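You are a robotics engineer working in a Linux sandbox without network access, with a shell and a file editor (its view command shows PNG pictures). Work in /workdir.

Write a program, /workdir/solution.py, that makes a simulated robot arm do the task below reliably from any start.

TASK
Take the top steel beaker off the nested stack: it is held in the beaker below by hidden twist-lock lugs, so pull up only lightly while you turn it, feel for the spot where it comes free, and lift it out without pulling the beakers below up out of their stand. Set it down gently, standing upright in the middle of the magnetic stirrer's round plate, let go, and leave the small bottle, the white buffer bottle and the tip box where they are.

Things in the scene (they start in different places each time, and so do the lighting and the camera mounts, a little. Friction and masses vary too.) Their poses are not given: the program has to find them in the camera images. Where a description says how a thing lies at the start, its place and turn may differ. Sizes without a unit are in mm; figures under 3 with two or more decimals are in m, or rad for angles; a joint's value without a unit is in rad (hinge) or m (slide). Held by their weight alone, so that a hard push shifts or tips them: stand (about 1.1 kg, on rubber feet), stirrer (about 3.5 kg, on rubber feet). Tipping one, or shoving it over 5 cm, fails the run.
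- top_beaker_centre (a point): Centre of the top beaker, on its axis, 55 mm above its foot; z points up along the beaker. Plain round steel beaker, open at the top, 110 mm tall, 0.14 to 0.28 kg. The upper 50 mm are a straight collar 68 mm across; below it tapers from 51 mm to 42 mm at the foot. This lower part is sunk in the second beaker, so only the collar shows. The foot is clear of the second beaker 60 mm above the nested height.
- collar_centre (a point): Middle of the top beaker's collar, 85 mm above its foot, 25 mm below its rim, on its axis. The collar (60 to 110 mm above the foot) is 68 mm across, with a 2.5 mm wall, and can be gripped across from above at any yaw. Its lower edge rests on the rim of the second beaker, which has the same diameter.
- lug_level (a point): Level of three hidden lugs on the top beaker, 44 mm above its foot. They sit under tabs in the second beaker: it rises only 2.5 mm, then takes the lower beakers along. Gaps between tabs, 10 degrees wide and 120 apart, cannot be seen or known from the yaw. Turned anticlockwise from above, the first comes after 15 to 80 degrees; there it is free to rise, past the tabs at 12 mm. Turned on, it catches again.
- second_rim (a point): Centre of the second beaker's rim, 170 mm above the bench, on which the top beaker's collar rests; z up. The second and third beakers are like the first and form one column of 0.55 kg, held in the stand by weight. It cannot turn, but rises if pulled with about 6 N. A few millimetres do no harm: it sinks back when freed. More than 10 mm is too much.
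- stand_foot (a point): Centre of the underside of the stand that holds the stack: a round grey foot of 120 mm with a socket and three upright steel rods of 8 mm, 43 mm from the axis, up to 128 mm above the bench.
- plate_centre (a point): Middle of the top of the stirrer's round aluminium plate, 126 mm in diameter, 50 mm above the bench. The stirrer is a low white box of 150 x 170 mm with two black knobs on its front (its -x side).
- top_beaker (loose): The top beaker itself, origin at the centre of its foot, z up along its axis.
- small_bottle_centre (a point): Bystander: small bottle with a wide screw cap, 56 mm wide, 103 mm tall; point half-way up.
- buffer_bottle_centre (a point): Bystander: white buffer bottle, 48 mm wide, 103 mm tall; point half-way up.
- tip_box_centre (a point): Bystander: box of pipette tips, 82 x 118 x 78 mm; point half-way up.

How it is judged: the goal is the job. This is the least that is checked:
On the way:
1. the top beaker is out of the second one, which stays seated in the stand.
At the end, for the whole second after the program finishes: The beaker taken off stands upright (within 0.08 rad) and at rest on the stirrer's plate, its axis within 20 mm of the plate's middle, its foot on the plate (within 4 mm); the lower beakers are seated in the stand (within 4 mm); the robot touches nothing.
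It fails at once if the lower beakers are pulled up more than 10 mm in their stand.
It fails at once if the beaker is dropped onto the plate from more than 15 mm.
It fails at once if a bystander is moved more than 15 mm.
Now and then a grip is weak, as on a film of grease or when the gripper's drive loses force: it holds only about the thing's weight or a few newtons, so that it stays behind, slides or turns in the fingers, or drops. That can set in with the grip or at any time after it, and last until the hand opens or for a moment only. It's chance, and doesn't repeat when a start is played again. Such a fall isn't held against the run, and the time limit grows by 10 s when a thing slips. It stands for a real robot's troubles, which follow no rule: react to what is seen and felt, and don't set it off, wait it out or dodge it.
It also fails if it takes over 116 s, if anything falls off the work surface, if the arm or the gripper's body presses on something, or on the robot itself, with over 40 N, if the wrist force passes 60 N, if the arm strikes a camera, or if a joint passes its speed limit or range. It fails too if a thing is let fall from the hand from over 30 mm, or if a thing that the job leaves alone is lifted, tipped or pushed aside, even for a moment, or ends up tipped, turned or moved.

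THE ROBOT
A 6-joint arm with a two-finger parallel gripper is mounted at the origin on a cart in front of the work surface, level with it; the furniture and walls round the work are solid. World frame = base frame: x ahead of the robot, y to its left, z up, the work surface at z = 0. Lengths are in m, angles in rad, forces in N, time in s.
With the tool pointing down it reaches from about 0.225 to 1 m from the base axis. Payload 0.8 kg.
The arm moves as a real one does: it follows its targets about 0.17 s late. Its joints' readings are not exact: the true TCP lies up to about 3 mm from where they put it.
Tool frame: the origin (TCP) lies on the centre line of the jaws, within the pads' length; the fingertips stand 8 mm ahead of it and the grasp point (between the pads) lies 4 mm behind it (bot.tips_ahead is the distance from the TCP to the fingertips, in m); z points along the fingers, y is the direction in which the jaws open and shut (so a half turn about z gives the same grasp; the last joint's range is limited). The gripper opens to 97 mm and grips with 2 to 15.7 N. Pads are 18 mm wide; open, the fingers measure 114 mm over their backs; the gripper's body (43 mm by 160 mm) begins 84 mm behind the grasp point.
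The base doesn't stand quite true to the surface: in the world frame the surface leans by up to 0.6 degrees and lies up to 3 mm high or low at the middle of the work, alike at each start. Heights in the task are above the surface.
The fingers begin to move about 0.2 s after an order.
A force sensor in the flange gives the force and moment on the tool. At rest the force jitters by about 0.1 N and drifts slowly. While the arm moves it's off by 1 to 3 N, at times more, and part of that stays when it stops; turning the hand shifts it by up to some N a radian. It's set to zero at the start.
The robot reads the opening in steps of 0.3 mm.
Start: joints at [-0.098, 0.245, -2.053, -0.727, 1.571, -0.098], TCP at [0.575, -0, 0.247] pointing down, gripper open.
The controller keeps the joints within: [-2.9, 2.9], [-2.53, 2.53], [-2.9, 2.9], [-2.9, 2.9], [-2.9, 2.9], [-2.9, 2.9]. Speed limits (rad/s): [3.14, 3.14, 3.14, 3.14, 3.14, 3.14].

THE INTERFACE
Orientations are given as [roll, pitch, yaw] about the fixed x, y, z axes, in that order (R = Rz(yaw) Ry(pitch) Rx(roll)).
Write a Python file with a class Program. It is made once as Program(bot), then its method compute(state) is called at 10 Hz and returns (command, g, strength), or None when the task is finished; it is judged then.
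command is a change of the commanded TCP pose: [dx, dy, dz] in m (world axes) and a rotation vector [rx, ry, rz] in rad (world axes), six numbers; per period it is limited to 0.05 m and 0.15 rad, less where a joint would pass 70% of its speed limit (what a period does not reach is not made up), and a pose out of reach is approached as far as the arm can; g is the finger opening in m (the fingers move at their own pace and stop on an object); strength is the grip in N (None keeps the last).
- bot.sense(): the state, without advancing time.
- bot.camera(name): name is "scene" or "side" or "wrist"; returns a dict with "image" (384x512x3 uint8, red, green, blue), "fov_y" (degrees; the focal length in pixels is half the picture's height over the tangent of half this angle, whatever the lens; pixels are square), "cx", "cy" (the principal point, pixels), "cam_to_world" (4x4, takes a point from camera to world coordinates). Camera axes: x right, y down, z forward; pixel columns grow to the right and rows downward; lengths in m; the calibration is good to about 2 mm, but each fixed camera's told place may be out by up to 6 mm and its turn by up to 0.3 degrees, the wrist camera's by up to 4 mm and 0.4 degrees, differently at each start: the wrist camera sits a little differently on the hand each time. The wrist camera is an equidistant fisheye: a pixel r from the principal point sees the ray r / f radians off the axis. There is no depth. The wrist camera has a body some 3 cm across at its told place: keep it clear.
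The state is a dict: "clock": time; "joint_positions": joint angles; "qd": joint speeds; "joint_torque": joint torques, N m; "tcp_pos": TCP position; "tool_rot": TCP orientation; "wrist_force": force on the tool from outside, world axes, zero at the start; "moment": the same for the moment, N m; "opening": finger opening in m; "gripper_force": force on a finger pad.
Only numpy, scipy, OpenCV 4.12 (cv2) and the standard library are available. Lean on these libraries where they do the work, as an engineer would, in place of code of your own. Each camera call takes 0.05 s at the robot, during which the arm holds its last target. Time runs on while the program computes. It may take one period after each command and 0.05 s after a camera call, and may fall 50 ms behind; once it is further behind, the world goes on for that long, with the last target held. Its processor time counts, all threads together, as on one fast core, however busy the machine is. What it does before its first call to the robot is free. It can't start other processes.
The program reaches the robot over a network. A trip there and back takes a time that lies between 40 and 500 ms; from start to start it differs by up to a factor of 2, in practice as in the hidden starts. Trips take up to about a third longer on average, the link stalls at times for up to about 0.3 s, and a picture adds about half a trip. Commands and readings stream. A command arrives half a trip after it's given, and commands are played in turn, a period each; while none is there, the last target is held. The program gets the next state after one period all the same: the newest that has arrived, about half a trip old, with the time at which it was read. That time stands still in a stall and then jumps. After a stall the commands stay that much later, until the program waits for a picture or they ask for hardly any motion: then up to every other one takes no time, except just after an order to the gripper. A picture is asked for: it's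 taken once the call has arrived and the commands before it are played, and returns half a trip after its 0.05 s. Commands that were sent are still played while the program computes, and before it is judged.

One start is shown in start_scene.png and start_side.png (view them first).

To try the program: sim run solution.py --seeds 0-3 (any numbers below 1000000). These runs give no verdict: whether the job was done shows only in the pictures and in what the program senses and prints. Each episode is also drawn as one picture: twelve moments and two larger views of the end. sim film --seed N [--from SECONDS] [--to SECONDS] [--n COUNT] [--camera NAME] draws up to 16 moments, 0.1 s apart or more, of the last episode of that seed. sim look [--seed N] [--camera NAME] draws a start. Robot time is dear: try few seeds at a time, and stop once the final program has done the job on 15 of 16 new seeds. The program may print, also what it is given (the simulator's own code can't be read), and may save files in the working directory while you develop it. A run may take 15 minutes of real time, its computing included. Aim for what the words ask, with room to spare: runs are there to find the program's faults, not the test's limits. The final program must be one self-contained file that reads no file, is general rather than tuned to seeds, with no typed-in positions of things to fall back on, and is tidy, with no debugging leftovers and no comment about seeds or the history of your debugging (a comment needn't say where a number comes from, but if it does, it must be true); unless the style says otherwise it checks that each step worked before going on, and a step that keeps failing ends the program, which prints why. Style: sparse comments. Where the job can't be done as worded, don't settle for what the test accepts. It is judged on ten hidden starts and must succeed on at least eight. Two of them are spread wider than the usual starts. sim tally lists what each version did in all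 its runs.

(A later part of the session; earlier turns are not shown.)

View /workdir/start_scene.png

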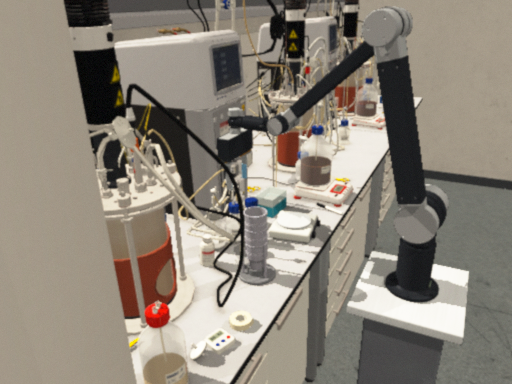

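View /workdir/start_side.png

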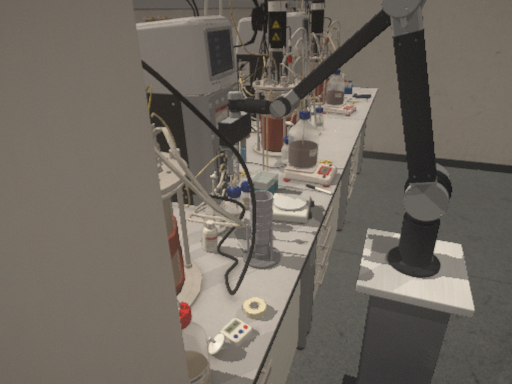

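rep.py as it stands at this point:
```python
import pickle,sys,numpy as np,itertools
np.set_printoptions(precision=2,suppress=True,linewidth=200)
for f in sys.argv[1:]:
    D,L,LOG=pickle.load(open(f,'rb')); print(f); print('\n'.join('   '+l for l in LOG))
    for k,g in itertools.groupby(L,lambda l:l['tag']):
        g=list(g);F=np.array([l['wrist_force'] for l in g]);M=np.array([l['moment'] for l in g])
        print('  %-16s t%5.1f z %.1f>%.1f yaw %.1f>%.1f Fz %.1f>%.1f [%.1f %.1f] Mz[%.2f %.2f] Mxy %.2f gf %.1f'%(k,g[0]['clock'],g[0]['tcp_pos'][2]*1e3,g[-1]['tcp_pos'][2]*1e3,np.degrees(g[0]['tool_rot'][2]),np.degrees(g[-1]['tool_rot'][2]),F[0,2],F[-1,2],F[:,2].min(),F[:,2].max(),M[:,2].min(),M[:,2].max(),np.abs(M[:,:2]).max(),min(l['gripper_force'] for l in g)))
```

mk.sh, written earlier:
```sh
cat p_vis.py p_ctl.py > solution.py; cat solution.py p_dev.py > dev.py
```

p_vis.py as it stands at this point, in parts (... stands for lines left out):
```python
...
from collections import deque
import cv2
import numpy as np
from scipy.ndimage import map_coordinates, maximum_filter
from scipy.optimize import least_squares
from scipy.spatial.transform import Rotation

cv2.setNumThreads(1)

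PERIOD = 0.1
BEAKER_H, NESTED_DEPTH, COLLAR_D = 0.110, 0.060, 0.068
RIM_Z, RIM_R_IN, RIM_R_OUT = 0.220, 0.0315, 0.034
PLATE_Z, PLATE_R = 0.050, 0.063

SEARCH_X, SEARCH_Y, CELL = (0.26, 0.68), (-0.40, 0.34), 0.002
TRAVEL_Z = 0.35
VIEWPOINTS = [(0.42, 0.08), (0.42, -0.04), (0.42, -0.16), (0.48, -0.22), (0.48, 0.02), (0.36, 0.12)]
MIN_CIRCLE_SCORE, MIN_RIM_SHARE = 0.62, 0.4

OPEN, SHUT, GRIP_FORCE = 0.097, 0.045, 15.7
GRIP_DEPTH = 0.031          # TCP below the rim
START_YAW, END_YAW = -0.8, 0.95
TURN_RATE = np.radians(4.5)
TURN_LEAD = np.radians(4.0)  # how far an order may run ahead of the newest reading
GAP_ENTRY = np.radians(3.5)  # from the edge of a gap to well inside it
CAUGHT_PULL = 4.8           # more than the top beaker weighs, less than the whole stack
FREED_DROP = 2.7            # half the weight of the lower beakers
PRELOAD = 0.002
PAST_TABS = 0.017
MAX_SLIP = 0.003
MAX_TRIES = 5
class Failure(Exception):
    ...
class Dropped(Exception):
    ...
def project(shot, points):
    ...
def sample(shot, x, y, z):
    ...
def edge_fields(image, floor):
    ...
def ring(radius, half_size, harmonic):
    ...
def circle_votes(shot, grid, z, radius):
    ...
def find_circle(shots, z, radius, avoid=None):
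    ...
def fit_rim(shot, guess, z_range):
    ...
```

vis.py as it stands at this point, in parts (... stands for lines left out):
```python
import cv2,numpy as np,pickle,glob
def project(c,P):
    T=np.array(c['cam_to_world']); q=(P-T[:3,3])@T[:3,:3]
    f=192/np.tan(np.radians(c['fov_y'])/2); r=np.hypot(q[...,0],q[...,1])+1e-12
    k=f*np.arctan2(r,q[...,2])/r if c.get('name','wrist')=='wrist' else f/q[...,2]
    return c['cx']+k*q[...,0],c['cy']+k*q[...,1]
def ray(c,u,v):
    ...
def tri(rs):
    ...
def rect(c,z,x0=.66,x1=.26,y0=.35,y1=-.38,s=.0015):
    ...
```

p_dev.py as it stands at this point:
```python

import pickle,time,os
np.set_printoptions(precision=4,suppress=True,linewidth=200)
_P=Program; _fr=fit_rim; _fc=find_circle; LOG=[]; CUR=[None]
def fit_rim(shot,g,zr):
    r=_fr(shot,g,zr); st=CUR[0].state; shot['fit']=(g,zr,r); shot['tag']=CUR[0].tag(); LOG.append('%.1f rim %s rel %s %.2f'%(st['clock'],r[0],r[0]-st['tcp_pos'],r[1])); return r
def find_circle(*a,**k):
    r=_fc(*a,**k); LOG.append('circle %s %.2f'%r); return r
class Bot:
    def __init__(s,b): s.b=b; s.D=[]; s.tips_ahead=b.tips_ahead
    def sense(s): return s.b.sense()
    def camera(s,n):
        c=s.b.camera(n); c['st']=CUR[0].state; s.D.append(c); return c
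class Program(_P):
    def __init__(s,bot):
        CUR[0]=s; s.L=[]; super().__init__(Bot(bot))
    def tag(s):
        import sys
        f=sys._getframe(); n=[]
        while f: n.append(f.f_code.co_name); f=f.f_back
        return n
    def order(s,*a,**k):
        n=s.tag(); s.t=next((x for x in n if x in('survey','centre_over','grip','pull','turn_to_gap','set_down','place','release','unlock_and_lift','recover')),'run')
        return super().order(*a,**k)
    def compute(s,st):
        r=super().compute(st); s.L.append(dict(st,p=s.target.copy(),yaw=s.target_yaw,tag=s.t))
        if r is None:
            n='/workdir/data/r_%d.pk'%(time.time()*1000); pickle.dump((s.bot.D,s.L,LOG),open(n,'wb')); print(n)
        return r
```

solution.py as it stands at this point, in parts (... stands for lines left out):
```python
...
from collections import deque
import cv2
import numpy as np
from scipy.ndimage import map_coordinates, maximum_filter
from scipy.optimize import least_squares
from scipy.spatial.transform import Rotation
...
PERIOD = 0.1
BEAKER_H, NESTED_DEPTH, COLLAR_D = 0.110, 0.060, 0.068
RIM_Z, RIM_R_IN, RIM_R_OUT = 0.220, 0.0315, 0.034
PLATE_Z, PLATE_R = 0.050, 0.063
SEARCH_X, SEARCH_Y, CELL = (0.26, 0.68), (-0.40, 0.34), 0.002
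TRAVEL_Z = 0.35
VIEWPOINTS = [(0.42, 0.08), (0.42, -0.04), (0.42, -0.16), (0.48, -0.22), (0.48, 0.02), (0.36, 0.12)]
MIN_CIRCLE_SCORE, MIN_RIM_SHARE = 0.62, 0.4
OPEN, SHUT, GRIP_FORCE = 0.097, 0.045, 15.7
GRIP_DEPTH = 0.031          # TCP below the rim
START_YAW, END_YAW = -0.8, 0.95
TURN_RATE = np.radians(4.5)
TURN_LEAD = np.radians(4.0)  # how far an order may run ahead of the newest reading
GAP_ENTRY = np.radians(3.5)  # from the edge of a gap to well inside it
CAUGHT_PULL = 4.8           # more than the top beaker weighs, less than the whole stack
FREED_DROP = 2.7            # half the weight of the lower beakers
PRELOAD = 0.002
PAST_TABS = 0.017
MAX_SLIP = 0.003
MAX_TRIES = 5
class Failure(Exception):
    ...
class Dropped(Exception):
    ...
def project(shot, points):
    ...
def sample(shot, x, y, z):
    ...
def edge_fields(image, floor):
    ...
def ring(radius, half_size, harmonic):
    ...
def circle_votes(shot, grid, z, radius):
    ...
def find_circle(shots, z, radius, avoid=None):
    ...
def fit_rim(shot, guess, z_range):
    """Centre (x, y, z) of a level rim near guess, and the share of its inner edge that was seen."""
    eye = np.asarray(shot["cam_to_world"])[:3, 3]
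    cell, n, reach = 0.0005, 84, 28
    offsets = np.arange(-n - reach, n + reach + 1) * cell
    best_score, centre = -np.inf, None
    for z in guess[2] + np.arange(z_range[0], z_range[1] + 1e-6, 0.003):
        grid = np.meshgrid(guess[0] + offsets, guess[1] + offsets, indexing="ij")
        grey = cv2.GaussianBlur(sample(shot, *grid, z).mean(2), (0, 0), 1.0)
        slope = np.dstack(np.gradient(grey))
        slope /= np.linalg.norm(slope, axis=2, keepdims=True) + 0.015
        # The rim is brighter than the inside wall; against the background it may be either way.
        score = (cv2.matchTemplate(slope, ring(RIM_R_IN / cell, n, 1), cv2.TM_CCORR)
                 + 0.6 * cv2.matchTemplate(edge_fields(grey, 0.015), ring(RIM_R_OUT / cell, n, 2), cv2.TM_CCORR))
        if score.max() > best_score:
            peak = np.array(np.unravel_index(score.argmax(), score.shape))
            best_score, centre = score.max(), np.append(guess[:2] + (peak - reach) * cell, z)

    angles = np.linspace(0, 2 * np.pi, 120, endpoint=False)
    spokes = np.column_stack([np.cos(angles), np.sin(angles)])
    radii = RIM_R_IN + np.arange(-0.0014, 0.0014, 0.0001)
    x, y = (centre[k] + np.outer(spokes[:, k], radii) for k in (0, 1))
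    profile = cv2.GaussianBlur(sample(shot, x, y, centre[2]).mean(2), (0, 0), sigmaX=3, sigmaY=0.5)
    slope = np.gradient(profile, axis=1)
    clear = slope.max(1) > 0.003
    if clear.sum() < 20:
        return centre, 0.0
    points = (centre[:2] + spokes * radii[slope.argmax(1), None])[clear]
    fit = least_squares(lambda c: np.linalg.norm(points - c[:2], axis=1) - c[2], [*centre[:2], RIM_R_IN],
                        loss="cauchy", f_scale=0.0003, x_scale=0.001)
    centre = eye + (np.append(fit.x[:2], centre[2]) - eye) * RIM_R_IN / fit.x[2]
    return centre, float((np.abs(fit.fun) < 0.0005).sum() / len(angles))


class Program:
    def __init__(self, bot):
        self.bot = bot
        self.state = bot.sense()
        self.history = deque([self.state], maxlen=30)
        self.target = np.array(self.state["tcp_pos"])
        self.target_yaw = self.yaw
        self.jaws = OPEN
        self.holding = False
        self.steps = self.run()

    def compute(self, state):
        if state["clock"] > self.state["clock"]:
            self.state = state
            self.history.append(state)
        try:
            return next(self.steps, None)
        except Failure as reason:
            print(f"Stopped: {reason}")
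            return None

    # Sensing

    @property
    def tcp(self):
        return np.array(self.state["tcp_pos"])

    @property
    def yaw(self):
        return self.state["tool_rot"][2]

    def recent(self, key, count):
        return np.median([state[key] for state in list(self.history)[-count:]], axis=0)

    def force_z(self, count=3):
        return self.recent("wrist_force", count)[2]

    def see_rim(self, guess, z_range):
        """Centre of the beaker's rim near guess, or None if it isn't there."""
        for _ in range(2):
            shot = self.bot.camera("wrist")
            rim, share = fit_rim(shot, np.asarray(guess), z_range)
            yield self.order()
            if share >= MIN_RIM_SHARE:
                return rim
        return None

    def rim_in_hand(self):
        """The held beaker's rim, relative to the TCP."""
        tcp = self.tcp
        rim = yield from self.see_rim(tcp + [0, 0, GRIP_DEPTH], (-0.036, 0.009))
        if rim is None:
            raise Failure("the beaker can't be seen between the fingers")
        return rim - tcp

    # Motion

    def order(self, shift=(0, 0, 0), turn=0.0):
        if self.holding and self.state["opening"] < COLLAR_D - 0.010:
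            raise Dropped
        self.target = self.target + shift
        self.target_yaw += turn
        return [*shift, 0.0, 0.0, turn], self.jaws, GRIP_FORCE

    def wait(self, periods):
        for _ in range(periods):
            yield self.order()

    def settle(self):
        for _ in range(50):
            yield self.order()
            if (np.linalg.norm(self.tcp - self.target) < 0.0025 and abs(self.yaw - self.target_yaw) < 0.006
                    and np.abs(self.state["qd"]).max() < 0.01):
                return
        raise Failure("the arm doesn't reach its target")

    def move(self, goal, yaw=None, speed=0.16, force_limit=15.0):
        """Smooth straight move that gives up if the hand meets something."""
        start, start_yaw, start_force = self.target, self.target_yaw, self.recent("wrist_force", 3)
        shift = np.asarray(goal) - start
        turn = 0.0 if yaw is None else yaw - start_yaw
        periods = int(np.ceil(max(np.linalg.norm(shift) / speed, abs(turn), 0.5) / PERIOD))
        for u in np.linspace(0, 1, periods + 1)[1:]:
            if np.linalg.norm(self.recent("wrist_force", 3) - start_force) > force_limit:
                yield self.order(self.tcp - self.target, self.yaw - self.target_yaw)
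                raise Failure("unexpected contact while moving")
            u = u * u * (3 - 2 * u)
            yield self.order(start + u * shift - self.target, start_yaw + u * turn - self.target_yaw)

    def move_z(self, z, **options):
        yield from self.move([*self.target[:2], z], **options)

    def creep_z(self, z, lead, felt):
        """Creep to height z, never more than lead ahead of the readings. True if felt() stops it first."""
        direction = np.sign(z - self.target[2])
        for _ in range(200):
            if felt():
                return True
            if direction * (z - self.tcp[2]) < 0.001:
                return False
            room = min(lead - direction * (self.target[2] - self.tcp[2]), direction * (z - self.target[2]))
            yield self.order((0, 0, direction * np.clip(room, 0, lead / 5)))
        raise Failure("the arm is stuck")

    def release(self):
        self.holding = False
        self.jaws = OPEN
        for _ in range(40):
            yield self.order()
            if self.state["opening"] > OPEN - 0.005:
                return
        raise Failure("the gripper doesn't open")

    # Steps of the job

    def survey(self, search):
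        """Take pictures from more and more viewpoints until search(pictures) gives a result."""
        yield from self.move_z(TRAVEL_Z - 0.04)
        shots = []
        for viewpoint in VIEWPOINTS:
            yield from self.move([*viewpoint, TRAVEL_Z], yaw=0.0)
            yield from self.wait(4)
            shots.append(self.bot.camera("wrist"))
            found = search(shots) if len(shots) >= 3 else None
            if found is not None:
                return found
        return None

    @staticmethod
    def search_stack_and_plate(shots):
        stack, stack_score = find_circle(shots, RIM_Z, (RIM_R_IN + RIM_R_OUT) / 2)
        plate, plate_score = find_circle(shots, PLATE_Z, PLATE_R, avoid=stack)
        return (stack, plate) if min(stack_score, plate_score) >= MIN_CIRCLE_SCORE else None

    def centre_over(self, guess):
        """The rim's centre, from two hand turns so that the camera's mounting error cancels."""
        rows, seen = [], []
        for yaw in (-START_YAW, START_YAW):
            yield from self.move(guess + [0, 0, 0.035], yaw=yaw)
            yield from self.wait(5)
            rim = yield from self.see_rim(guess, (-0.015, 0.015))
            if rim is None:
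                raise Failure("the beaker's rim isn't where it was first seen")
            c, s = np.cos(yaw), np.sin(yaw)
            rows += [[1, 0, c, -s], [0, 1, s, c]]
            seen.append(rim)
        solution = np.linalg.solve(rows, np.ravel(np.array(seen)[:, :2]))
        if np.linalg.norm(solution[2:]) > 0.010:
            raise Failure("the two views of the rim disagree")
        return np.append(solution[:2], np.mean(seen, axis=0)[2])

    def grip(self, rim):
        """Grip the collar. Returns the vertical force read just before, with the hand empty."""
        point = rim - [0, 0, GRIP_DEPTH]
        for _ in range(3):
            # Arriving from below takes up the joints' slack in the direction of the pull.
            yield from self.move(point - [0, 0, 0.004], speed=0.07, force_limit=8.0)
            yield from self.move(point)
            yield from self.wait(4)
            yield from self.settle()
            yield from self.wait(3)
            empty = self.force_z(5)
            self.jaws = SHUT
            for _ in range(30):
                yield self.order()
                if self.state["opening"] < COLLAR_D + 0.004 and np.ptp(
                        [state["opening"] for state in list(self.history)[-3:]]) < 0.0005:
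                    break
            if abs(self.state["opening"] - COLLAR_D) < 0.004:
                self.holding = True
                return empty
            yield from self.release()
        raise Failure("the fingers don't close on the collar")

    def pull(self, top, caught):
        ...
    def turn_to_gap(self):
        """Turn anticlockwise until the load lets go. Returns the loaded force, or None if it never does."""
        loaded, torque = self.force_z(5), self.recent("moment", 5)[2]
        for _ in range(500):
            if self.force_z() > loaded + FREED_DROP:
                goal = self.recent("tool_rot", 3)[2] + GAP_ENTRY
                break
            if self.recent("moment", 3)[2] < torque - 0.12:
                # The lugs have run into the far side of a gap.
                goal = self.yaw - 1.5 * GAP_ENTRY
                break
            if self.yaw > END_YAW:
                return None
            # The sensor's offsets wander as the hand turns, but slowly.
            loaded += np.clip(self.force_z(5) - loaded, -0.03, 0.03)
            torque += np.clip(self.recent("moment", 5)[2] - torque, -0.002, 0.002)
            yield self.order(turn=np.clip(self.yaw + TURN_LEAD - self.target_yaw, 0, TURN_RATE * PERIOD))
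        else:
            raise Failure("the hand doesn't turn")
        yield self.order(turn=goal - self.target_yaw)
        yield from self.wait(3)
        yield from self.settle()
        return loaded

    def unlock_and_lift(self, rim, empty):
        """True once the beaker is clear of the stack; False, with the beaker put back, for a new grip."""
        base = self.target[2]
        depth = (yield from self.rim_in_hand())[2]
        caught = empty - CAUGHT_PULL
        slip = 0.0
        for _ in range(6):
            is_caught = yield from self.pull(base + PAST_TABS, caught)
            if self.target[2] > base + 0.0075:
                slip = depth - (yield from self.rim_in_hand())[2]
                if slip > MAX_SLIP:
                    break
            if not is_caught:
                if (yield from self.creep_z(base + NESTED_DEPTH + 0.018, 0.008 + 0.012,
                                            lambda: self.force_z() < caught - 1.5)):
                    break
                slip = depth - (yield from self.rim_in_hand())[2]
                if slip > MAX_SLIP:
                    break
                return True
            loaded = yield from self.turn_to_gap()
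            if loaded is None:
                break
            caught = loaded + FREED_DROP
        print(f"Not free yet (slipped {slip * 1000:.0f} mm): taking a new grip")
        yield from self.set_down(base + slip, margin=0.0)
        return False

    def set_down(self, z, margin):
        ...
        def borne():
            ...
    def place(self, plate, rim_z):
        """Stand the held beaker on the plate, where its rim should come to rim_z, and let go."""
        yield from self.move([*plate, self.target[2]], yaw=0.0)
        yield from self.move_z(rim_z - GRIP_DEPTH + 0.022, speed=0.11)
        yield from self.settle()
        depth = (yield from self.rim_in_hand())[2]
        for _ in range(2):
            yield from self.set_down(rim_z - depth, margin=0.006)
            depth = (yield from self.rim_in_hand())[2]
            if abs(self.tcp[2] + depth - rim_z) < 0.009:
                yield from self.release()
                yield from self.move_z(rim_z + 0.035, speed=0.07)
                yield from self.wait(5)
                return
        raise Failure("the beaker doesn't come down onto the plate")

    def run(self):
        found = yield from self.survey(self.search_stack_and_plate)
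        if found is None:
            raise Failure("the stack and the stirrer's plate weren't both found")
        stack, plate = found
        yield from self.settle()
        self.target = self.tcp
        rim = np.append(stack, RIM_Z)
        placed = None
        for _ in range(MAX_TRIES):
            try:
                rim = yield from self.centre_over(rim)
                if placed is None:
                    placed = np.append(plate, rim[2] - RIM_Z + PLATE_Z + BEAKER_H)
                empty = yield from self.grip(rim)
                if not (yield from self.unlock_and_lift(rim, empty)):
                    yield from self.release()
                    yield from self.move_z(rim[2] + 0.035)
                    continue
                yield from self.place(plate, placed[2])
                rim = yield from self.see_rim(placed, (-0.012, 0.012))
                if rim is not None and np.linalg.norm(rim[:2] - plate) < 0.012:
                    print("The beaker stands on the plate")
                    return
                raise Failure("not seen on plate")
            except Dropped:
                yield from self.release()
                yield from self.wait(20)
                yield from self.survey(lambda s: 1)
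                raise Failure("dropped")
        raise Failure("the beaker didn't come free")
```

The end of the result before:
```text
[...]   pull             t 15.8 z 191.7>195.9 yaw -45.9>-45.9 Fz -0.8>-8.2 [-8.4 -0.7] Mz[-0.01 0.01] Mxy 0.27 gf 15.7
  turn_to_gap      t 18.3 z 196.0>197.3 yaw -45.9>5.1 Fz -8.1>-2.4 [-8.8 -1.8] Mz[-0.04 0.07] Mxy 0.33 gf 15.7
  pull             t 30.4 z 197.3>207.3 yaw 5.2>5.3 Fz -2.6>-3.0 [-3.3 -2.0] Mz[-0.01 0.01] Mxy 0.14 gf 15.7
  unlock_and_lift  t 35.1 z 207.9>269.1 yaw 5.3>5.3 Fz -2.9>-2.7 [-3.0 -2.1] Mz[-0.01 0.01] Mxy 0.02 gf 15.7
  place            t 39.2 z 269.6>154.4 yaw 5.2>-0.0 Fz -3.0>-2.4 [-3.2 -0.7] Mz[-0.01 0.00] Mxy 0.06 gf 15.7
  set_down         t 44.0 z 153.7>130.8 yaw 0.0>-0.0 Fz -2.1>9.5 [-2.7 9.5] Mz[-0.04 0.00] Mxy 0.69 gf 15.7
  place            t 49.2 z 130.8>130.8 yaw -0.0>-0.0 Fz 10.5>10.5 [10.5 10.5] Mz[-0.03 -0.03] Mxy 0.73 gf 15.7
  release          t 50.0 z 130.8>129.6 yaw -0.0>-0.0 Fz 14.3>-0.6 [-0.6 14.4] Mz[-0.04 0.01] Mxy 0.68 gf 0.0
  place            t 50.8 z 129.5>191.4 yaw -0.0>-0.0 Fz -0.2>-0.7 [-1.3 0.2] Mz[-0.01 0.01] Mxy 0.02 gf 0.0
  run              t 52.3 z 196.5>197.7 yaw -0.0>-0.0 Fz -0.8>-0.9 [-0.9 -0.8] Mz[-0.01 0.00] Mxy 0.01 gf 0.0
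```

```bash
cd /workdir; python3 pl.py data/r_1799222393473.pk g0.png grip
```

View /workdir/g0.png

View /workdir/pics/film_10_2.png

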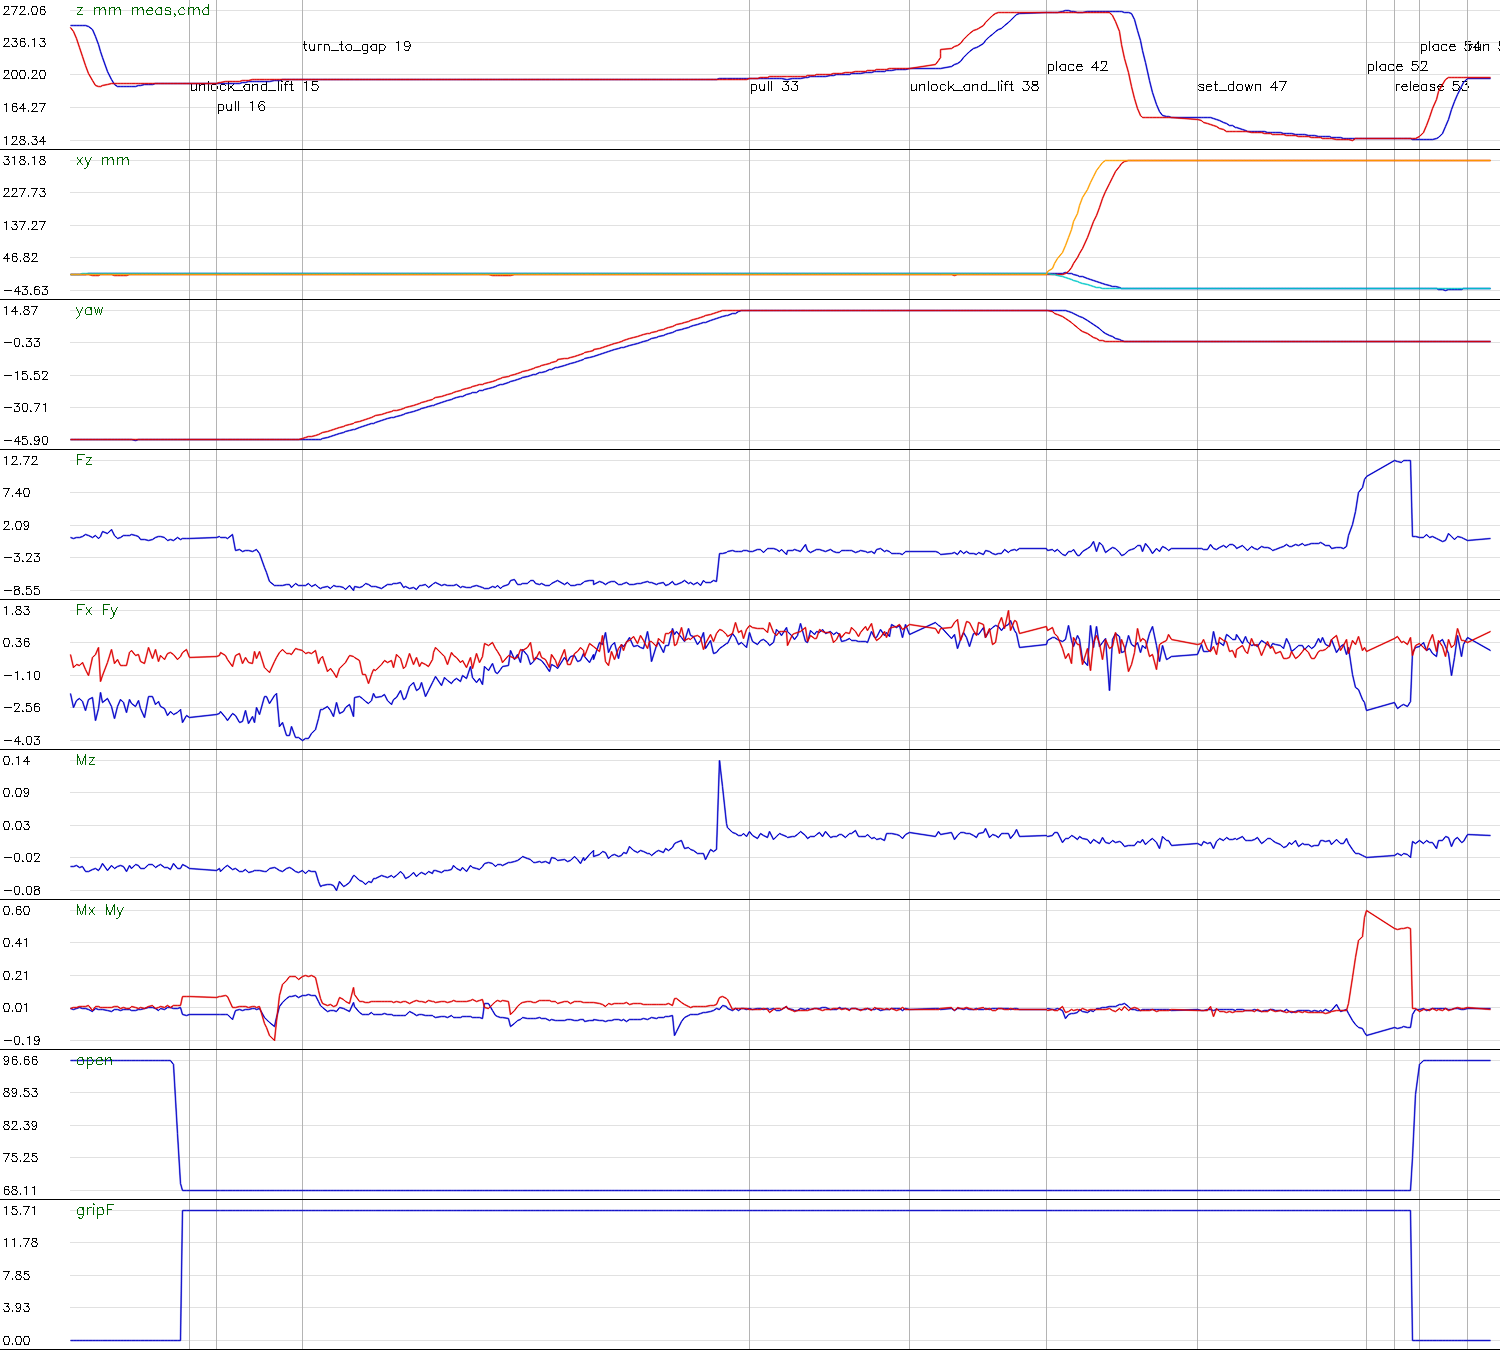

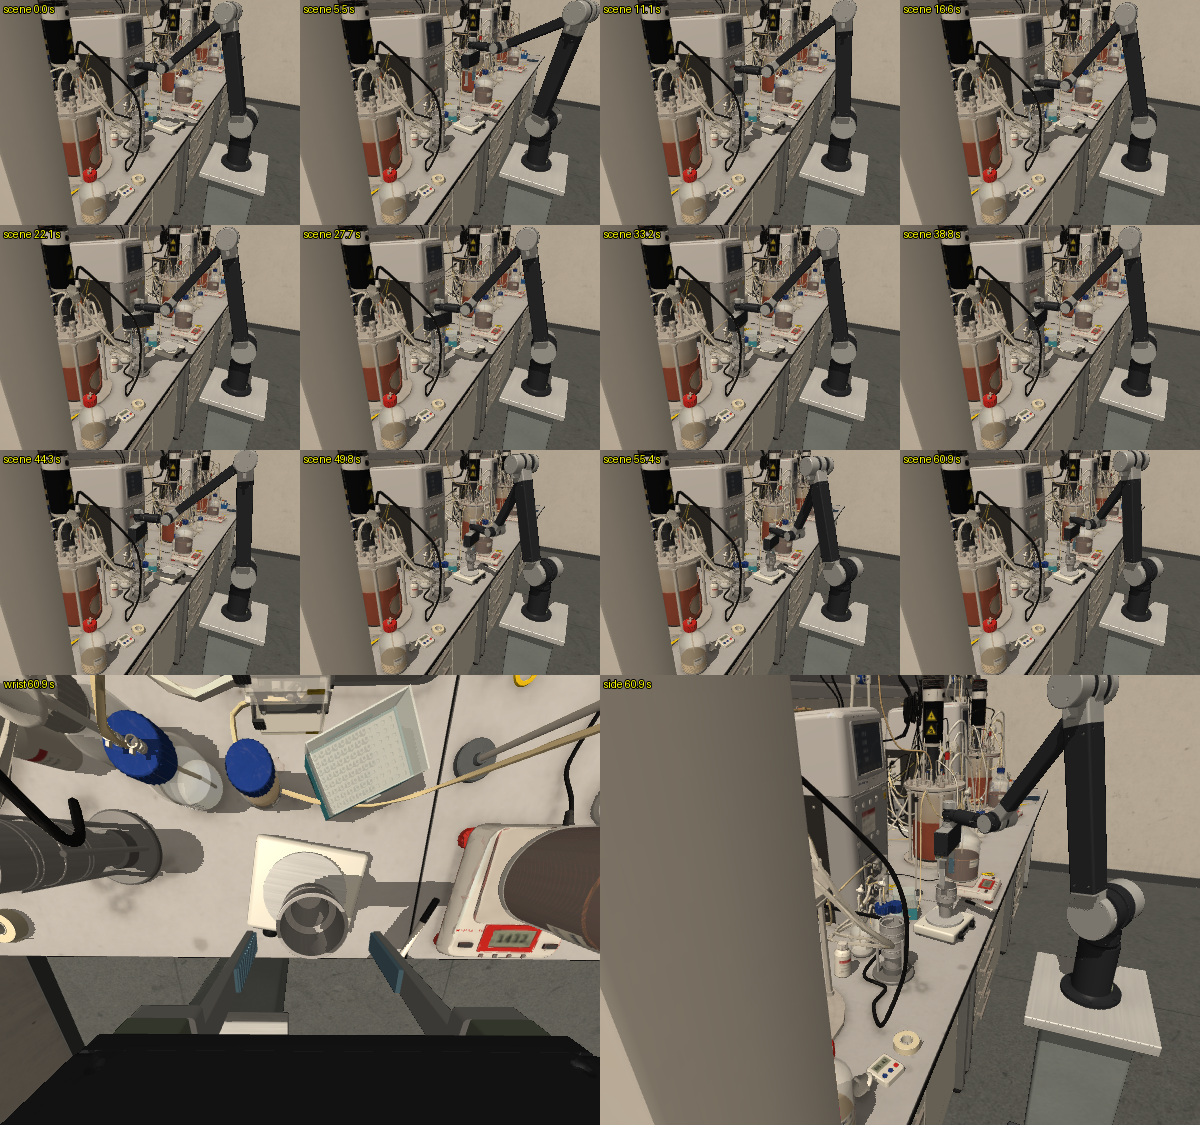

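```bash
cd /workdir; python3 - <<'E'
s=open('p_vis.py').read()
a=s.index('OPEN, SHUT'); b=s.index('def project')
s=s[:a]+'''OPEN, SHUT, GRIP_FORCE = 0.097, 0.056, 15.7
GRIP_DEPTH = 0.031           # TCP below the rim
HOVER = 0.035                # TCP above the rim
START_YAW, END_YAW = -0.8, 0.95
TURN_RATE = np.radians(4.5)
TURN_LEAD = np.radians(4.0)  # how far an order may run ahead of the newest reading
GAP_ENTRY = np.radians(3.5)  # from the edge of a gap to well inside it
CAUGHT_PULL = 4.8            # more than the top beaker weighs, less than the whole stack
FREED_DROP = 2.7             # half the weight of the lower beakers
JAM_TORQUE = 0.12
PRELOAD = 0.002              # rise after the lugs have caught
MAX_CAUGHT_RISE = 0.0075
PAST_TABS = 0.017
CLEARANCE = 0.018
PLATE_TOLERANCE = 0.010
MAX_TRIES = 5


class Failure(Exception):
    """A step failed for good."""


class Lost(Exception):
    """The beaker isn't where it should be and has to be looked for."""


'''+s[b:]
s+='''

def search_stack_and_plate(shots):
    stack, stack_score = find_circle(shots, RIM_Z, RIM_R)
    plate, plate_score = find_circle(shots, PLATE_Z, PLATE_R, avoid=stack)
    return (stack, plate) if min(stack_score, plate_score) >= MIN_CIRCLE_SCORE else None


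def search_upright_beaker(shots, stack):
    """Rim of the top beaker if it stands in the stack, on the stirrer or on the bench."""
    candidates = []
    for z, avoid in ((RIM_Z, None), (PLATE_Z + BEAKER_H, stack), (BEAKER_H, stack)):
        centre, score = find_circle(shots, z, RIM_R, avoid)
        candidates.append((score, np.append(centre, z)))
    score, rim = max(candidates, key=lambda candidate: candidate[0])
    return rim if score >= MIN_CIRCLE_SCORE else None
'''
s=s.replace('RIM_Z, RIM_R_IN, RIM_R_OUT = 0.220, 0.0315, 0.034\n','RIM_Z, RIM_R_IN, RIM_R_OUT = 0.220, 0.0315, 0.034\nRIM_R = (RIM_R_IN + RIM_R_OUT) / 2\n')
open('p_vis.py','w').write(s)
E
cat > p_ctl.py <<'E'


class Program:
    """Each step is a generator that yields one order per period."""

    def __init__(self, bot):
        self.bot = bot
        self.state = bot.sense()
        self.history = deque([self.state] * 5, maxlen=5)
        self.target, self.target_yaw = self.tcp, self.yaw
        self.jaws = OPEN
        self.holding = False
        self.steps = self.run()

    def compute(self, state):
        self.record(state)
        try:
            return next(self.steps, None)
        except Failure as reason:
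            print(f"Stopped: {reason}")
            return None

    # Sensing

    def record(self, state):
        if state["clock"] > self.state["clock"]:
            self.state = state
            self.history.append(state)

    @property
    def tcp(self):
        return np.array(self.state["tcp_pos"])

    @property
    def yaw(self):
        return self.state["tool_rot"][2]

    def recent(self, key, count=3):
        return np.median([state[key] for state in list(self.history)[-count:]], axis=0)

    def force_z(self, count=3):
        return self.recent("wrist_force", count)[2]

    def grip_is_weak(self):
        return self.recent("gripper_force") < GRIP_FORCE / 2

    def see_rim(self, guess, z_range):
        """Centre of the beaker's rim near guess, or None if it isn't there."""
        for _ in range(2):
            shot = self.bot.camera("wrist")
            self.record(self.bot.sense())
            rim, share = fit_rim(shot, guess, z_range)
            if share >= MIN_RIM_SHARE:
                return rim
            yield self.order()
        return None

    def see_depth(self):
        """Height of the held beaker's rim above the TCP, or None if the rim isn't seen."""
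        rim = yield from self.see_rim(self.target + [0, 0, GRIP_DEPTH], (-0.036, 0.009))
        return None if rim is None else rim[2] - self.tcp[2]

    # Motion

    def order(self, shift=(0, 0, 0), turn=0.0):
        if self.holding and self.state["opening"] < SHUT + 0.004:
            raise Lost("the beaker has dropped out of the fingers")
        self.target = self.target + shift
        self.target_yaw += turn
        return [*shift, 0.0, 0.0, turn], self.jaws, GRIP_FORCE

    def wait(self, periods):
        for _ in range(periods):
            yield self.order()

    def settle(self):
        for _ in range(50):
            yield self.order()
            if (np.linalg.norm(self.tcp - self.target) < 0.0025 and abs(self.yaw - self.target_yaw) < 0.006
                    and np.abs(self.state["qd"]).max() < 0.01):
                return
        raise Failure("the arm doesn't reach its target")

    def move(self, goal, yaw=None, speed=0.16, force_limit=15.0):
        """Smooth straight move that backs off if the hand meets something."""
        start, start_yaw, start_force = self.target, self.target_yaw, self.recent("wrist_force")
        shift = np.asarray(goal) - start
        turn = 0.0 if yaw is None else yaw - start_yaw
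        periods = int(np.ceil(max(np.linalg.norm(shift) / speed, abs(turn), 0.5) / PERIOD))
        for u in np.linspace(0, 1, periods + 1)[1:]:
            if np.linalg.norm(self.recent("wrist_force") - start_force) > force_limit:
                yield self.order(np.clip(self.tcp - self.target, -0.02, 0.02))
                raise (Failure if self.holding else Lost)("unexpected contact while moving")
            u = u * u * (3 - 2 * u)
            yield self.order(start + u * shift - self.target, start_yaw + u * turn - self.target_yaw)

    def move_z(self, z, **options):
        yield from self.move([*self.target[:2], z], **options)

    def creep_z(self, z, lead, felt):
        """Creep up (lead > 0) or down to z, at most lead ahead of the readings. True if felt() stops it."""
        way, lead = np.sign(lead), abs(lead)
        for _ in range(200):
            if felt():
                return True
            if way * (z - self.tcp[2]) < 0.0012:
                return False
            room = min(lead - way * (self.target[2] - self.tcp[2]), way * (z - self.target[2]))
            yield self.order((0, 0, way * np.clip(room, 0, lead / 5)))
        raise Failure("the arm is stuck")

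    def release(self):
        self.holding = False
        self.jaws = OPEN
        for _ in range(40):
            yield self.order()
            if self.state["opening"] > OPEN - 0.005:
                return
        raise Failure("the gripper doesn't open")

    # Steps of the job

    def survey(self, search):
        """Take pictures from more and more viewpoints until search(pictures) gives a result."""
        yield from self.move_z(max(self.target[2], TRAVEL_Z - 0.04))
        shots = []
        for viewpoint in VIEWPOINTS:
            yield from self.move([*viewpoint, TRAVEL_Z], yaw=0.0)
            yield from self.wait(4)
            shots.append(self.bot.camera("wrist"))
            found = search(shots) if len(shots) >= 3 else None
            if found is not None:
                return found
        return None

    def centre_over(self, guess):
        """The rim's centre, from two hand turns so that the camera's mounting error cancels."""
        yield from self.move([*guess[:2], max(guess[2], RIM_Z) + HOVER], yaw=-START_YAW)
        rows, seen = [], []
        for yaw in (-START_YAW, START_YAW):
            if seen:
                yield from self.move(self.target, yaw=yaw)
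            yield from self.wait(5)
            rim = yield from self.see_rim(guess, (-0.015, 0.021))
            if rim is None:
                raise Lost("the beaker's rim isn't where it was last seen")
            c, s = np.cos(yaw), np.sin(yaw)
            rows += [[1, 0, c, -s], [0, 1, s, c]]
            seen.append(rim)
        solution = np.linalg.solve(rows, np.ravel(np.array(seen)[:, :2]))
        if np.linalg.norm(solution[2:]) > 0.012:
            raise Lost("the two views of the rim disagree")
        return np.append(solution[:2], np.mean(seen, axis=0)[2])

    def grip(self, rim):
        """Grip the collar. Returns the vertical force read just before, with the hand empty."""
        point = rim - [0, 0, GRIP_DEPTH]
        yield from self.move(rim + [0, 0, HOVER], speed=0.1)
        # Arriving from below takes up the joints' slack in the direction of the pull.
        yield from self.move(point - [0, 0, 0.004], speed=0.06, force_limit=8.0)
        yield from self.move(point)
        yield from self.wait(4)
        yield from self.settle()
        yield from self.wait(3)
        empty = self.force_z(5)
        self.jaws = SHUT
        for _ in range(30):
            yield self.order()
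            if self.recent("gripper_force") > 1.0:
                break
        yield self.order()
        if abs(self.state["opening"] - COLLAR_D) > 0.004:
            raise Lost("the fingers didn't close on the collar")
        self.holding = True
        return empty

    def pull(self, top, caught):
        """Rise slowly to top. True if the lugs catch first (force below caught); they stay loaded."""
        if self.force_z(5) < caught:
            return True
        while (yield from self.creep_z(top, PRELOAD, lambda: self.force_z() < caught)):
            contact = self.recent("tcp_pos")[2]
            yield self.order((0, 0, max(contact + PRELOAD - self.target[2], 0)))
            yield from self.wait(4)
            yield from self.settle()
            yield from self.wait(2)
            if self.force_z(5) < caught or self.target[2] > top:
                return True
        return False

    def turn_to_gap(self):
        """Turn anticlockwise until the load lets go. Returns the loaded force, or None if it never does."""
        yield from self.wait(2)
        loaded, torque = self.force_z(5), self.recent("moment", 5)[2]
        for _ in range(500):
            if self.force_z() > loaded + FREED_DROP:
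                goal = self.recent("tool_rot")[2] + GAP_ENTRY
                break
            if self.recent("moment")[2] < torque - JAM_TORQUE:
                # The lugs have run into the far side of a gap.
                goal = self.yaw - 1.5 * GAP_ENTRY
                break
            if self.yaw > END_YAW or self.grip_is_weak():
                return None
            # The sensor's offsets wander as the hand turns, but slowly.
            loaded += np.clip(self.force_z(5) - loaded, -0.025, 0.025)
            torque += np.clip(self.recent("moment", 5)[2] - torque, -0.002, 0.002)
            yield self.order(turn=np.clip(self.yaw + TURN_LEAD - self.target_yaw, 0, TURN_RATE * PERIOD))
        else:
            raise Failure("the hand doesn't turn")
        yield self.order(turn=np.clip(goal - self.target_yaw, -0.14, 0.14))
        yield from self.wait(3)
        yield from self.settle()
        return loaded

    def unlock_and_lift(self, empty):
        """True once the beaker is clear of the stack; False, with the beaker put back, for a new grip."""
        base = self.target[2]
        first_depth = yield from self.see_depth()
        if first_depth is None:
            return False
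        caught = empty - CAUGHT_PULL
        slip = 0.0

        def grip_holds(allowed_slip):
            nonlocal slip
            depth = yield from self.see_depth()
            if depth is None:
                return False
            slip = first_depth - depth
            return slip < allowed_slip and not self.grip_is_weak()

        # A grip that gives way also unloads the hand, so every pull is checked by eye.
        for _ in range(5):
            if (yield from self.pull(base + PAST_TABS, caught)):
                if not (yield from grip_holds(0.0015)) or self.target[2] > base + MAX_CAUGHT_RISE:
                    break
                loaded = yield from self.turn_to_gap()
                if loaded is None:
                    break
                caught = loaded + FREED_DROP
                continue
            if (yield from grip_holds(0.0025)):
                dragging = yield from self.creep_z(base + NESTED_DEPTH + CLEARANCE, 0.02,
                                                   lambda: self.force_z() < caught - 1.0)
                if not dragging and (yield from grip_holds(0.004)):
                    return True
            break
        print(f"The beaker isn't safely free (slipped {slip * 1000:.0f} mm): taking a new grip")
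        hanging = self.force_z(5)
        yield from self.lower(base + slip, 0.007, hanging)
        return False

    def lower(self, z, lead, hanging):
        """Lower the held beaker towards TCP height z. True if it comes to rest on something first."""
        if not (yield from self.creep_z(z, -lead, lambda: self.force_z(2) > hanging + 2.2)):
            return False
        yield self.order((0, 0, self.history[-3]["tcp_pos"][2] - self.target[2]))
        yield from self.wait(3)
        return True

    def place(self, goal):
        """Stand the held beaker on the plate, its rim at goal, let go and withdraw."""
        yield from self.move([*goal[:2], self.target[2]], yaw=0.0)
        yield from self.move_z(goal[2] - GRIP_DEPTH + CLEARANCE, speed=0.11)
        yield from self.settle()
        rim = yield from self.see_rim(self.target + [0, 0, GRIP_DEPTH], (-0.036, 0.009))
        contact_z = goal[2] - GRIP_DEPTH
        if rim is not None:
            contact_z = self.tcp[2] - (rim[2] - goal[2])
            if rim[2] > goal[2] + 0.008:
                yield from self.move(self.target + np.append(goal[:2] - rim[:2], 0))
        hanging = self.force_z(5)
        if not ((yield from self.lower(contact_z + 0.004, 0.007, hanging))
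                or (yield from self.lower(contact_z - 0.009, 0.0012, hanging))):
            # A weak grip slides along a beaker that already stands, without much force.
            if (yield from self.see_rim(goal, (-0.006, 0.006))) is None:
                raise Failure("the beaker doesn't come down onto the plate")
        yield from self.release()
        yield from self.move_z(goal[2] + HOVER, speed=0.07)

    def stands_at(self, goal):
        yield from self.wait(5)
        rim = yield from self.see_rim(goal, (-0.012, 0.012))
        return (rim is not None and np.linalg.norm(rim[:2] - goal[:2]) < PLATE_TOLERANCE
                and abs(rim[2] - goal[2]) < 0.008)

    def run(self):
        try:
            found = yield from self.survey(search_stack_and_plate)
        except Lost as reason:
            raise Failure(reason) from None
        if found is None:
            raise Failure("the stack and the stirrer's plate weren't both found")
        stack, plate = found
        yield from self.settle()
        self.target = self.tcp
        rim, goal = np.append(stack, RIM_Z), None
        for _ in range(MAX_TRIES):
            try:
                if rim is None:
                    yield from self.release()
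                    rim = yield from self.survey(lambda shots: search_upright_beaker(shots, stack))
                    if rim is None:
                        raise Failure("the beaker isn't standing upright anywhere in view")
                rim = yield from self.centre_over(rim)
                if goal is None:
                    stack_top = rim[2]
                    goal = np.append(plate, stack_top - RIM_Z + PLATE_Z + BEAKER_H)
                empty = yield from self.grip(rim)
                if rim[2] < stack_top - 0.025:
                    on_plate = np.linalg.norm(rim[:2] - plate) < PLATE_R
                    lift_to = goal[2] if on_plate else stack_top + NESTED_DEPTH
                    yield from self.move_z(lift_to - GRIP_DEPTH + CLEARANCE, speed=0.08)
                elif not (yield from self.unlock_and_lift(empty)):
                    yield from self.release()
                    yield from self.move_z(max(self.target[2], rim[2] + HOVER), speed=0.1)
                    continue
                yield from self.place(goal)
                if (yield from self.stands_at(goal)):
                    print("The beaker stands on the plate")
                    return
                raise Lost("the beaker isn't in the middle of the plate")
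            except Lost as reason:
                print(f"Looking again: {reason}")
                rim = None
                self.holding = False
                self.jaws = OPEN
                yield self.order((0, 0, np.clip(self.tcp[2] - self.target[2], 0, 0.03)))
        raise Failure(f"no success in {MAX_TRIES} tries")
E
sed -i "s/'set_down','place'/'lower','place'/" p_dev.py
sh mk.sh; sim run dev.py --seeds 4-9 | tee out.txt; python3 rep.py $(grep -o '/workdir/data/r_.*pk' out.txt) | grep -E 'circle|pk|lower|turn_to|pull|rim|release'
```

```text
seed 4: ran (15.12 s, 0.57 s of it while the program computed)
  peaks (forces smoothed over 0.04 s; joint_speed as a share of its limit): {'wrist_N': 0.75, 'joint_speed': 0.16}
  printed:
    Stopped: the stack and the stirrer's plate weren't both found
    /workdir/data/r_1799222605091.pk
seed 5: ran (60.64 s, 1.65 s of it while the program computed)
  peaks (forces smoothed over 0.04 s; joint_speed as a share of its limit): {'wrist_N': 7.96, 'joint_speed': 0.47}
  printed:
    The beaker stands on the plate
    /workdir/data/r_1799222648161.pk
seed 6: ran (65.08 s, 2.13 s of it while the program computed)
  peaks (forces smoothed over 0.04 s; joint_speed as a share of its limit): {'wrist_N': 8.67, 'joint_speed': 0.5}
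  printed:
    The beaker stands on the plate
    /workdir/data/r_1799222649673.pk
seed 7: ran (63.13 s, 1.65 s of it while the program computed)
  peaks (forces smoothed over 0.04 s; joint_speed as a share of its limit): {'wrist_N': 9.89, 'joint_speed': 0.47}
  printed:
    The beaker stands on the plate
    /workdir/data/r_1799222648550.pk
seed 8: ran (60.41 s, 1.64 s of it while the program computed)
  peaks (forces smoothed over 0.04 s; joint_speed as a share of its limit): {'wrist_N': 7.73, 'joint_speed': 0.47}
  printed:
    The beaker stands on the plate
    /workdir/data/r_1799222661868.pk
seed 9: ran (66.56 s, 2.21 s of it while the program computed)
  peaks (forces smoothed over 0.04 s; joint_speed as a share of its limit): {'wrist_N': 8.19, 'joint_speed': 0.47}
  printed:
    The beaker stands on the plate
    /workdir/data/r_1799222708341.pk
seed 4 drawn, picture: /workdir/pics/film_16_4.png
seed 5 drawn, picture: /workdir/pics/film_16_5.png
seed 6 drawn, picture: /workdir/pics/film_16_6.png
seed 7 drawn, picture: /workdir/pics/film_16_7.png
seed 8 drawn, picture: /workdir/pics/film_16_8.png
seed 9 drawn, picture: /workdir/pics/film_16_9.png
6 run
/workdir/data/r_1799222605091.pk
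   circle [0.502 0.196] 0.86
   circle [ 0.398 -0.162] 0.55
   circle [0.502 0.196] 0.86
   circle [ 0.398 -0.162] 0.55
   circle [0.504 0.194] 0.88
   circle [ 0.398 -0.162] 0.55
   circle [0.504 0.194] 0.88
   circle [ 0.398 -0.164] 0.62
/workdir/data/r_1799222648161.pk
   circle [ 0.53  -0.348] 0.69
   circle [0.462 0.068] 0.77
   8.7 rim [ 0.5299 -0.3497  0.2126] rel [-0.0002 -0.0017 -0.0424] 0.66
   11.5 rim [ 0.5295 -0.3503  0.2186] rel [-0.0003 -0.0019 -0.0363] 1.00
   16.6 rim [ 0.5284 -0.3507  0.2191] rel [-0.0012 -0.001   0.0345] 1.00
   19.8 rim [ 0.5283 -0.351   0.2235] rel [-0.0009 -0.0012  0.0345] 1.00
   42.8 rim [ 0.5302 -0.3514  0.2361] rel [ 0.0008 -0.0013  0.0344] 0.97
   45.9 rim [ 0.5302 -0.3511  0.297 ] rel [ 0.0009 -0.0011  0.0345] 0.96
   51.3 rim [0.4621 0.0667 0.1772] rel [ 0.0001 -0.0015  0.0345] 1.00
   59.0 rim [0.4633 0.068  0.1573] rel [ 0.0014 -0.0012 -0.0332] 0.88
  pull             t 16.1 z 184.6>188.7 yaw -45.8>-45.8 Fz -0.3>-7.7 [-7.7 0.3] Mz[-0.08 -0.05] Mxy 0.71 gf 15.7
  turn_to_gap      t 19.2 z 188.8>190.9 yaw -45.8>26.6 Fz -7.7>-1.7 [-8.1 -1.5] Mz[-0.14 0.03] Mxy 0.59 gf 15.7
  pull             t 37.0 z 190.9>200.4 yaw 26.7>26.7 Fz -2.1>-2.4 [-2.4 -1.1] Mz[0.03 0.06] Mxy 0.54 gf 15.7
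  lower            t 52.0 z 142.6>123.4 yaw 0.0>-0.0 Fz -1.9>6.8 [-2.0 6.8] Mz[-0.02 0.02] Mxy 0.53 gf 15.7
  release          t 56.1 z 123.4>122.9 yaw -0.0>-0.0 Fz 7.3>0.5 [0.5 8.2] Mz[-0.02 0.02] Mxy 0.61 gf 0.0
/workdir/data/r_1799222649673.pk
   circle [0.436 0.082] 0.88
   circle [ 0.412 -0.142] 0.53
   circle [0.436 0.08 ] 0.90
   circle [ 0.41  -0.138] 0.57
   circle [0.436 0.08 ] 0.90
   circle [ 0.412 -0.142] 0.61
   circle [0.436 0.082] 0.91
   circle [ 0.414 -0.142] 0.63
   14.5 rim [0.4389 0.0819 0.2223] rel [ 0.0029 -0.0001 -0.0329] 0.88
   17.3 rim [0.4361 0.0826 0.2219] rel [ 0.0001  0.0006 -0.0331] 0.97
   22.4 rim [0.4361 0.0829 0.2223] rel [-0.0016 -0.0008  0.0313] 1.00
   25.6 rim [0.436  0.0828 0.2268] rel [-0.0015 -0.0008  0.0314] 1.00
   48.3 rim [0.4381 0.0819 0.2393] rel [ 0.0003 -0.0018  0.0312] 1.00
   51.3 rim [0.4381 0.0819 0.3002] rel [ 0.0003 -0.0018  0.0312] 1.00
   55.4 rim [ 0.4135 -0.1438  0.1804] rel [-0.0005 -0.0018  0.0312] 1.00
   63.5 rim [ 0.4155 -0.1422  0.1638] rel [ 0.001  -0.0021 -0.0332] 0.90
  pull             t 21.9 z 191.0>195.2 yaw -45.8>-45.8 Fz 0.2>-7.3 [-7.8 0.4] Mz[0.07 0.09] Mxy 0.40 gf 15.7
  turn_to_gap      t 25.1 z 195.4>196.0 yaw -45.8>28.4 Fz -6.7>-1.2 [-8.4 -0.9] Mz[-0.09 0.08] Mxy 0.26 gf 15.7
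  pull             t 43.3 z 196.0>206.9 yaw 28.6>28.6 Fz -1.5>-2.2 [-2.8 -1.1] Mz[-0.07 -0.05] Mxy 0.06 gf 15.7
  lower            t 56.1 z 149.1>131.7 yaw 0.0>0.0 Fz -1.0>7.5 [-1.8 7.5] Mz[-0.03 0.02] Mxy 0.46 gf 15.7
  release          t 60.5 z 131.7>131.1 yaw 0.0>0.0 Fz 8.2>0.4 [-0.7 8.6] Mz[-0.02 0.01] Mxy 0.48 gf 0.0
/workdir/data/r_1799222648550.pk
   circle [ 0.438 -0.256] 0.84
   circle [0.422 0.024] 0.78
   9.5 rim [ 0.4373 -0.2561  0.2219] rel [-0.0009  0.     -0.0334] 0.95
   12.6 rim [ 0.4375 -0.2558  0.2218] rel [-0.0004  0.0003 -0.0332] 0.95
   18.6 rim [ 0.4379 -0.2557  0.222 ] rel [0.0004 0.0006 0.0311] 0.98
   22.5 rim [ 0.438  -0.2557  0.2265] rel [0.0004 0.0004 0.0311] 0.97
   41.3 rim [ 0.4379 -0.2552  0.239 ] rel [0.0002 0.0007 0.0311] 0.93
   45.8 rim [ 0.4375 -0.2557  0.3   ] rel [0.0001 0.0006 0.0311] 0.93
   50.8 rim [0.4223 0.0248 0.18  ] rel [0.0003 0.0006 0.0311] 0.93
   61.4 rim [0.4221 0.0239 0.1611] rel [ 0.0005  0.0007 -0.0356] 0.86
  pull             t 17.7 z 190.9>194.9 yaw -45.9>-45.9 Fz 0.1>-7.7 [-7.7 0.5] Mz[-0.03 -0.01] Mxy 0.21 gf 15.7
  turn_to_gap      t 21.6 z 195.1>196.4 yaw -45.9>-0.7 Fz -7.8>-1.6 [-8.5 -1.5] Mz[-0.06 0.16] Mxy 0.25 gf 15.7
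  pull             t 34.2 z 196.4>206.5 yaw -0.6>-0.6 Fz -1.8>-2.0 [-2.8 -1.8] Mz[-0.01 0.01] Mxy 0.07 gf 15.7
  lower            t 51.5 z 148.9>130.4 yaw 0.0>-0.0 Fz -1.4>7.8 [-2.9 7.8] Mz[-0.01 0.01] Mxy 0.58 gf 15.7
  release          t 58.1 z 130.4>130.3 yaw -0.0>-0.0 Fz 7.9>9.3 [7.9 9.6] Mz[-0.01 -0.00] Mxy 0.59 gf 15.7
/workdir/data/r_1799222661868.pk
   circle [0.406 0.144] 0.91
   circle [ 0.43  -0.264] 0.95
   10.3 rim [0.4049 0.1472 0.2194] rel [-0.0011  0.0034 -0.0356] 1.00
   13.6 rim [0.406 0.149 0.219] rel [ 0.     0.005 -0.036] 0.80
   19.6 rim [0.4054 0.1496 0.2197] rel [-0.0009  0.0022  0.0315] 1.00
   23.5 rim [0.4054 0.1494 0.2242] rel [-0.0008  0.002   0.0316] 1.00
   39.8 rim [0.4044 0.1487 0.2367] rel [-0.0019  0.0013  0.0315] 1.00
   43.9 rim [0.4044 0.1487 0.2977] rel [-0.0018  0.0012  0.0315] 0.97
   49.8 rim [ 0.4279 -0.2632  0.1779] rel [-0.0021  0.0009  0.0317] 0.97
   58.7 rim [ 0.4312 -0.2647  0.1614] rel [-0.0009  0.0001 -0.0327] 0.93
  pull             t 18.8 z 188.1>192.5 yaw -45.8>-45.8 Fz -0.9>-8.2 [-8.2 -0.4] Mz[0.01 0.03] Mxy 0.25 gf 15.7
  turn_to_gap      t 22.8 z 192.6>193.3 yaw -45.8>-11.5 Fz -7.6>-2.2 [-8.1 -1.8] Mz[-0.03 0.06] Mxy 0.23 gf 15.7
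  pull             t 33.0 z 193.2>204.0 yaw -11.4>-11.5 Fz -2.2>-2.2 [-2.8 -1.7] Mz[-0.01 0.01] Mxy 0.14 gf 15.7
  lower            t 50.5 z 146.2>129.6 yaw 0.0>0.0 Fz -1.7>4.6 [-2.8 4.6] Mz[-0.02 0.00] Mxy 0.30 gf 15.7
  release          t 55.3 z 129.6>129.0 yaw 0.0>0.0 Fz 5.1>-0.0 [-0.4 7.4] Mz[-0.02 -0.00] Mxy 0.46 gf 0.0
/workdir/data/r_1799222708341.pk
   circle [ 0.424 -0.17 ] 0.88
   circle [0.49  0.086] 0.60
   circle [ 0.424 -0.17 ] 0.88
   circle [0.488 0.082] 0.61
   circle [ 0.424 -0.168] 0.90
   circle [0.488 0.082] 0.61
   circle [ 0.424 -0.168] 0.90
   circle [0.49  0.086] 0.65
   15.8 rim [ 0.4258 -0.1666  0.2216] rel [ 0.002   0.0012 -0.0333] 0.94
   18.7 rim [ 0.4221 -0.1668  0.2205] rel [-0.0019  0.0011 -0.0345] 0.93
   23.8 rim [ 0.4221 -0.1661  0.2212] rel [-0.0016 -0.0013  0.0312] 1.00
   27.1 rim [ 0.4221 -0.1661  0.2257] rel [-0.0016 -0.0013  0.0312] 1.00
   48.5 rim [ 0.4245 -0.1669  0.2383] rel [ 0.0007 -0.002   0.0312] 1.00
   51.7 rim [ 0.4244 -0.1669  0.2992] rel [ 0.0007 -0.002   0.0312] 1.00
   56.1 rim [0.4899 0.0842 0.1794] rel [-0.     -0.0021  0.0312] 1.00
   64.9 rim [0.4907 0.0858 0.1603] rel [ 0.0007 -0.002  -0.0356] 0.93
  pull             t 23.2 z 190.0>194.2 yaw -45.8>-45.8 Fz -0.2>-8.8 [-8.8 -0.2] Mz[0.02 0.04] Mxy 0.24 gf 15.7
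  turn_to_gap      t 26.5 z 194.4>194.9 yaw -45.8>21.4 Fz -8.3>-3.2 [-9.2 -2.5] Mz[-0.04 0.07] Mxy 0.21 gf 15.7
  pull             t 43.3 z 194.9>205.8 yaw 21.4>21.4 Fz -2.9>-2.7 [-3.8 -2.5] Mz[-0.02 -0.00] Mxy 0.02 gf 15.7
  lower            t 56.8 z 148.1>130.0 yaw 0.0>-0.0 Fz -2.4>6.9 [-2.7 6.9] Mz[-0.02 0.02] Mxy 0.54 gf 15.7
  release          t 62.0 z 129.9>129.5 yaw 0.0>0.0 Fz 6.1>-0.1 [-0.1 6.5] Mz[-0.01 0.01] Mxy 0.36 gf 0.0
```

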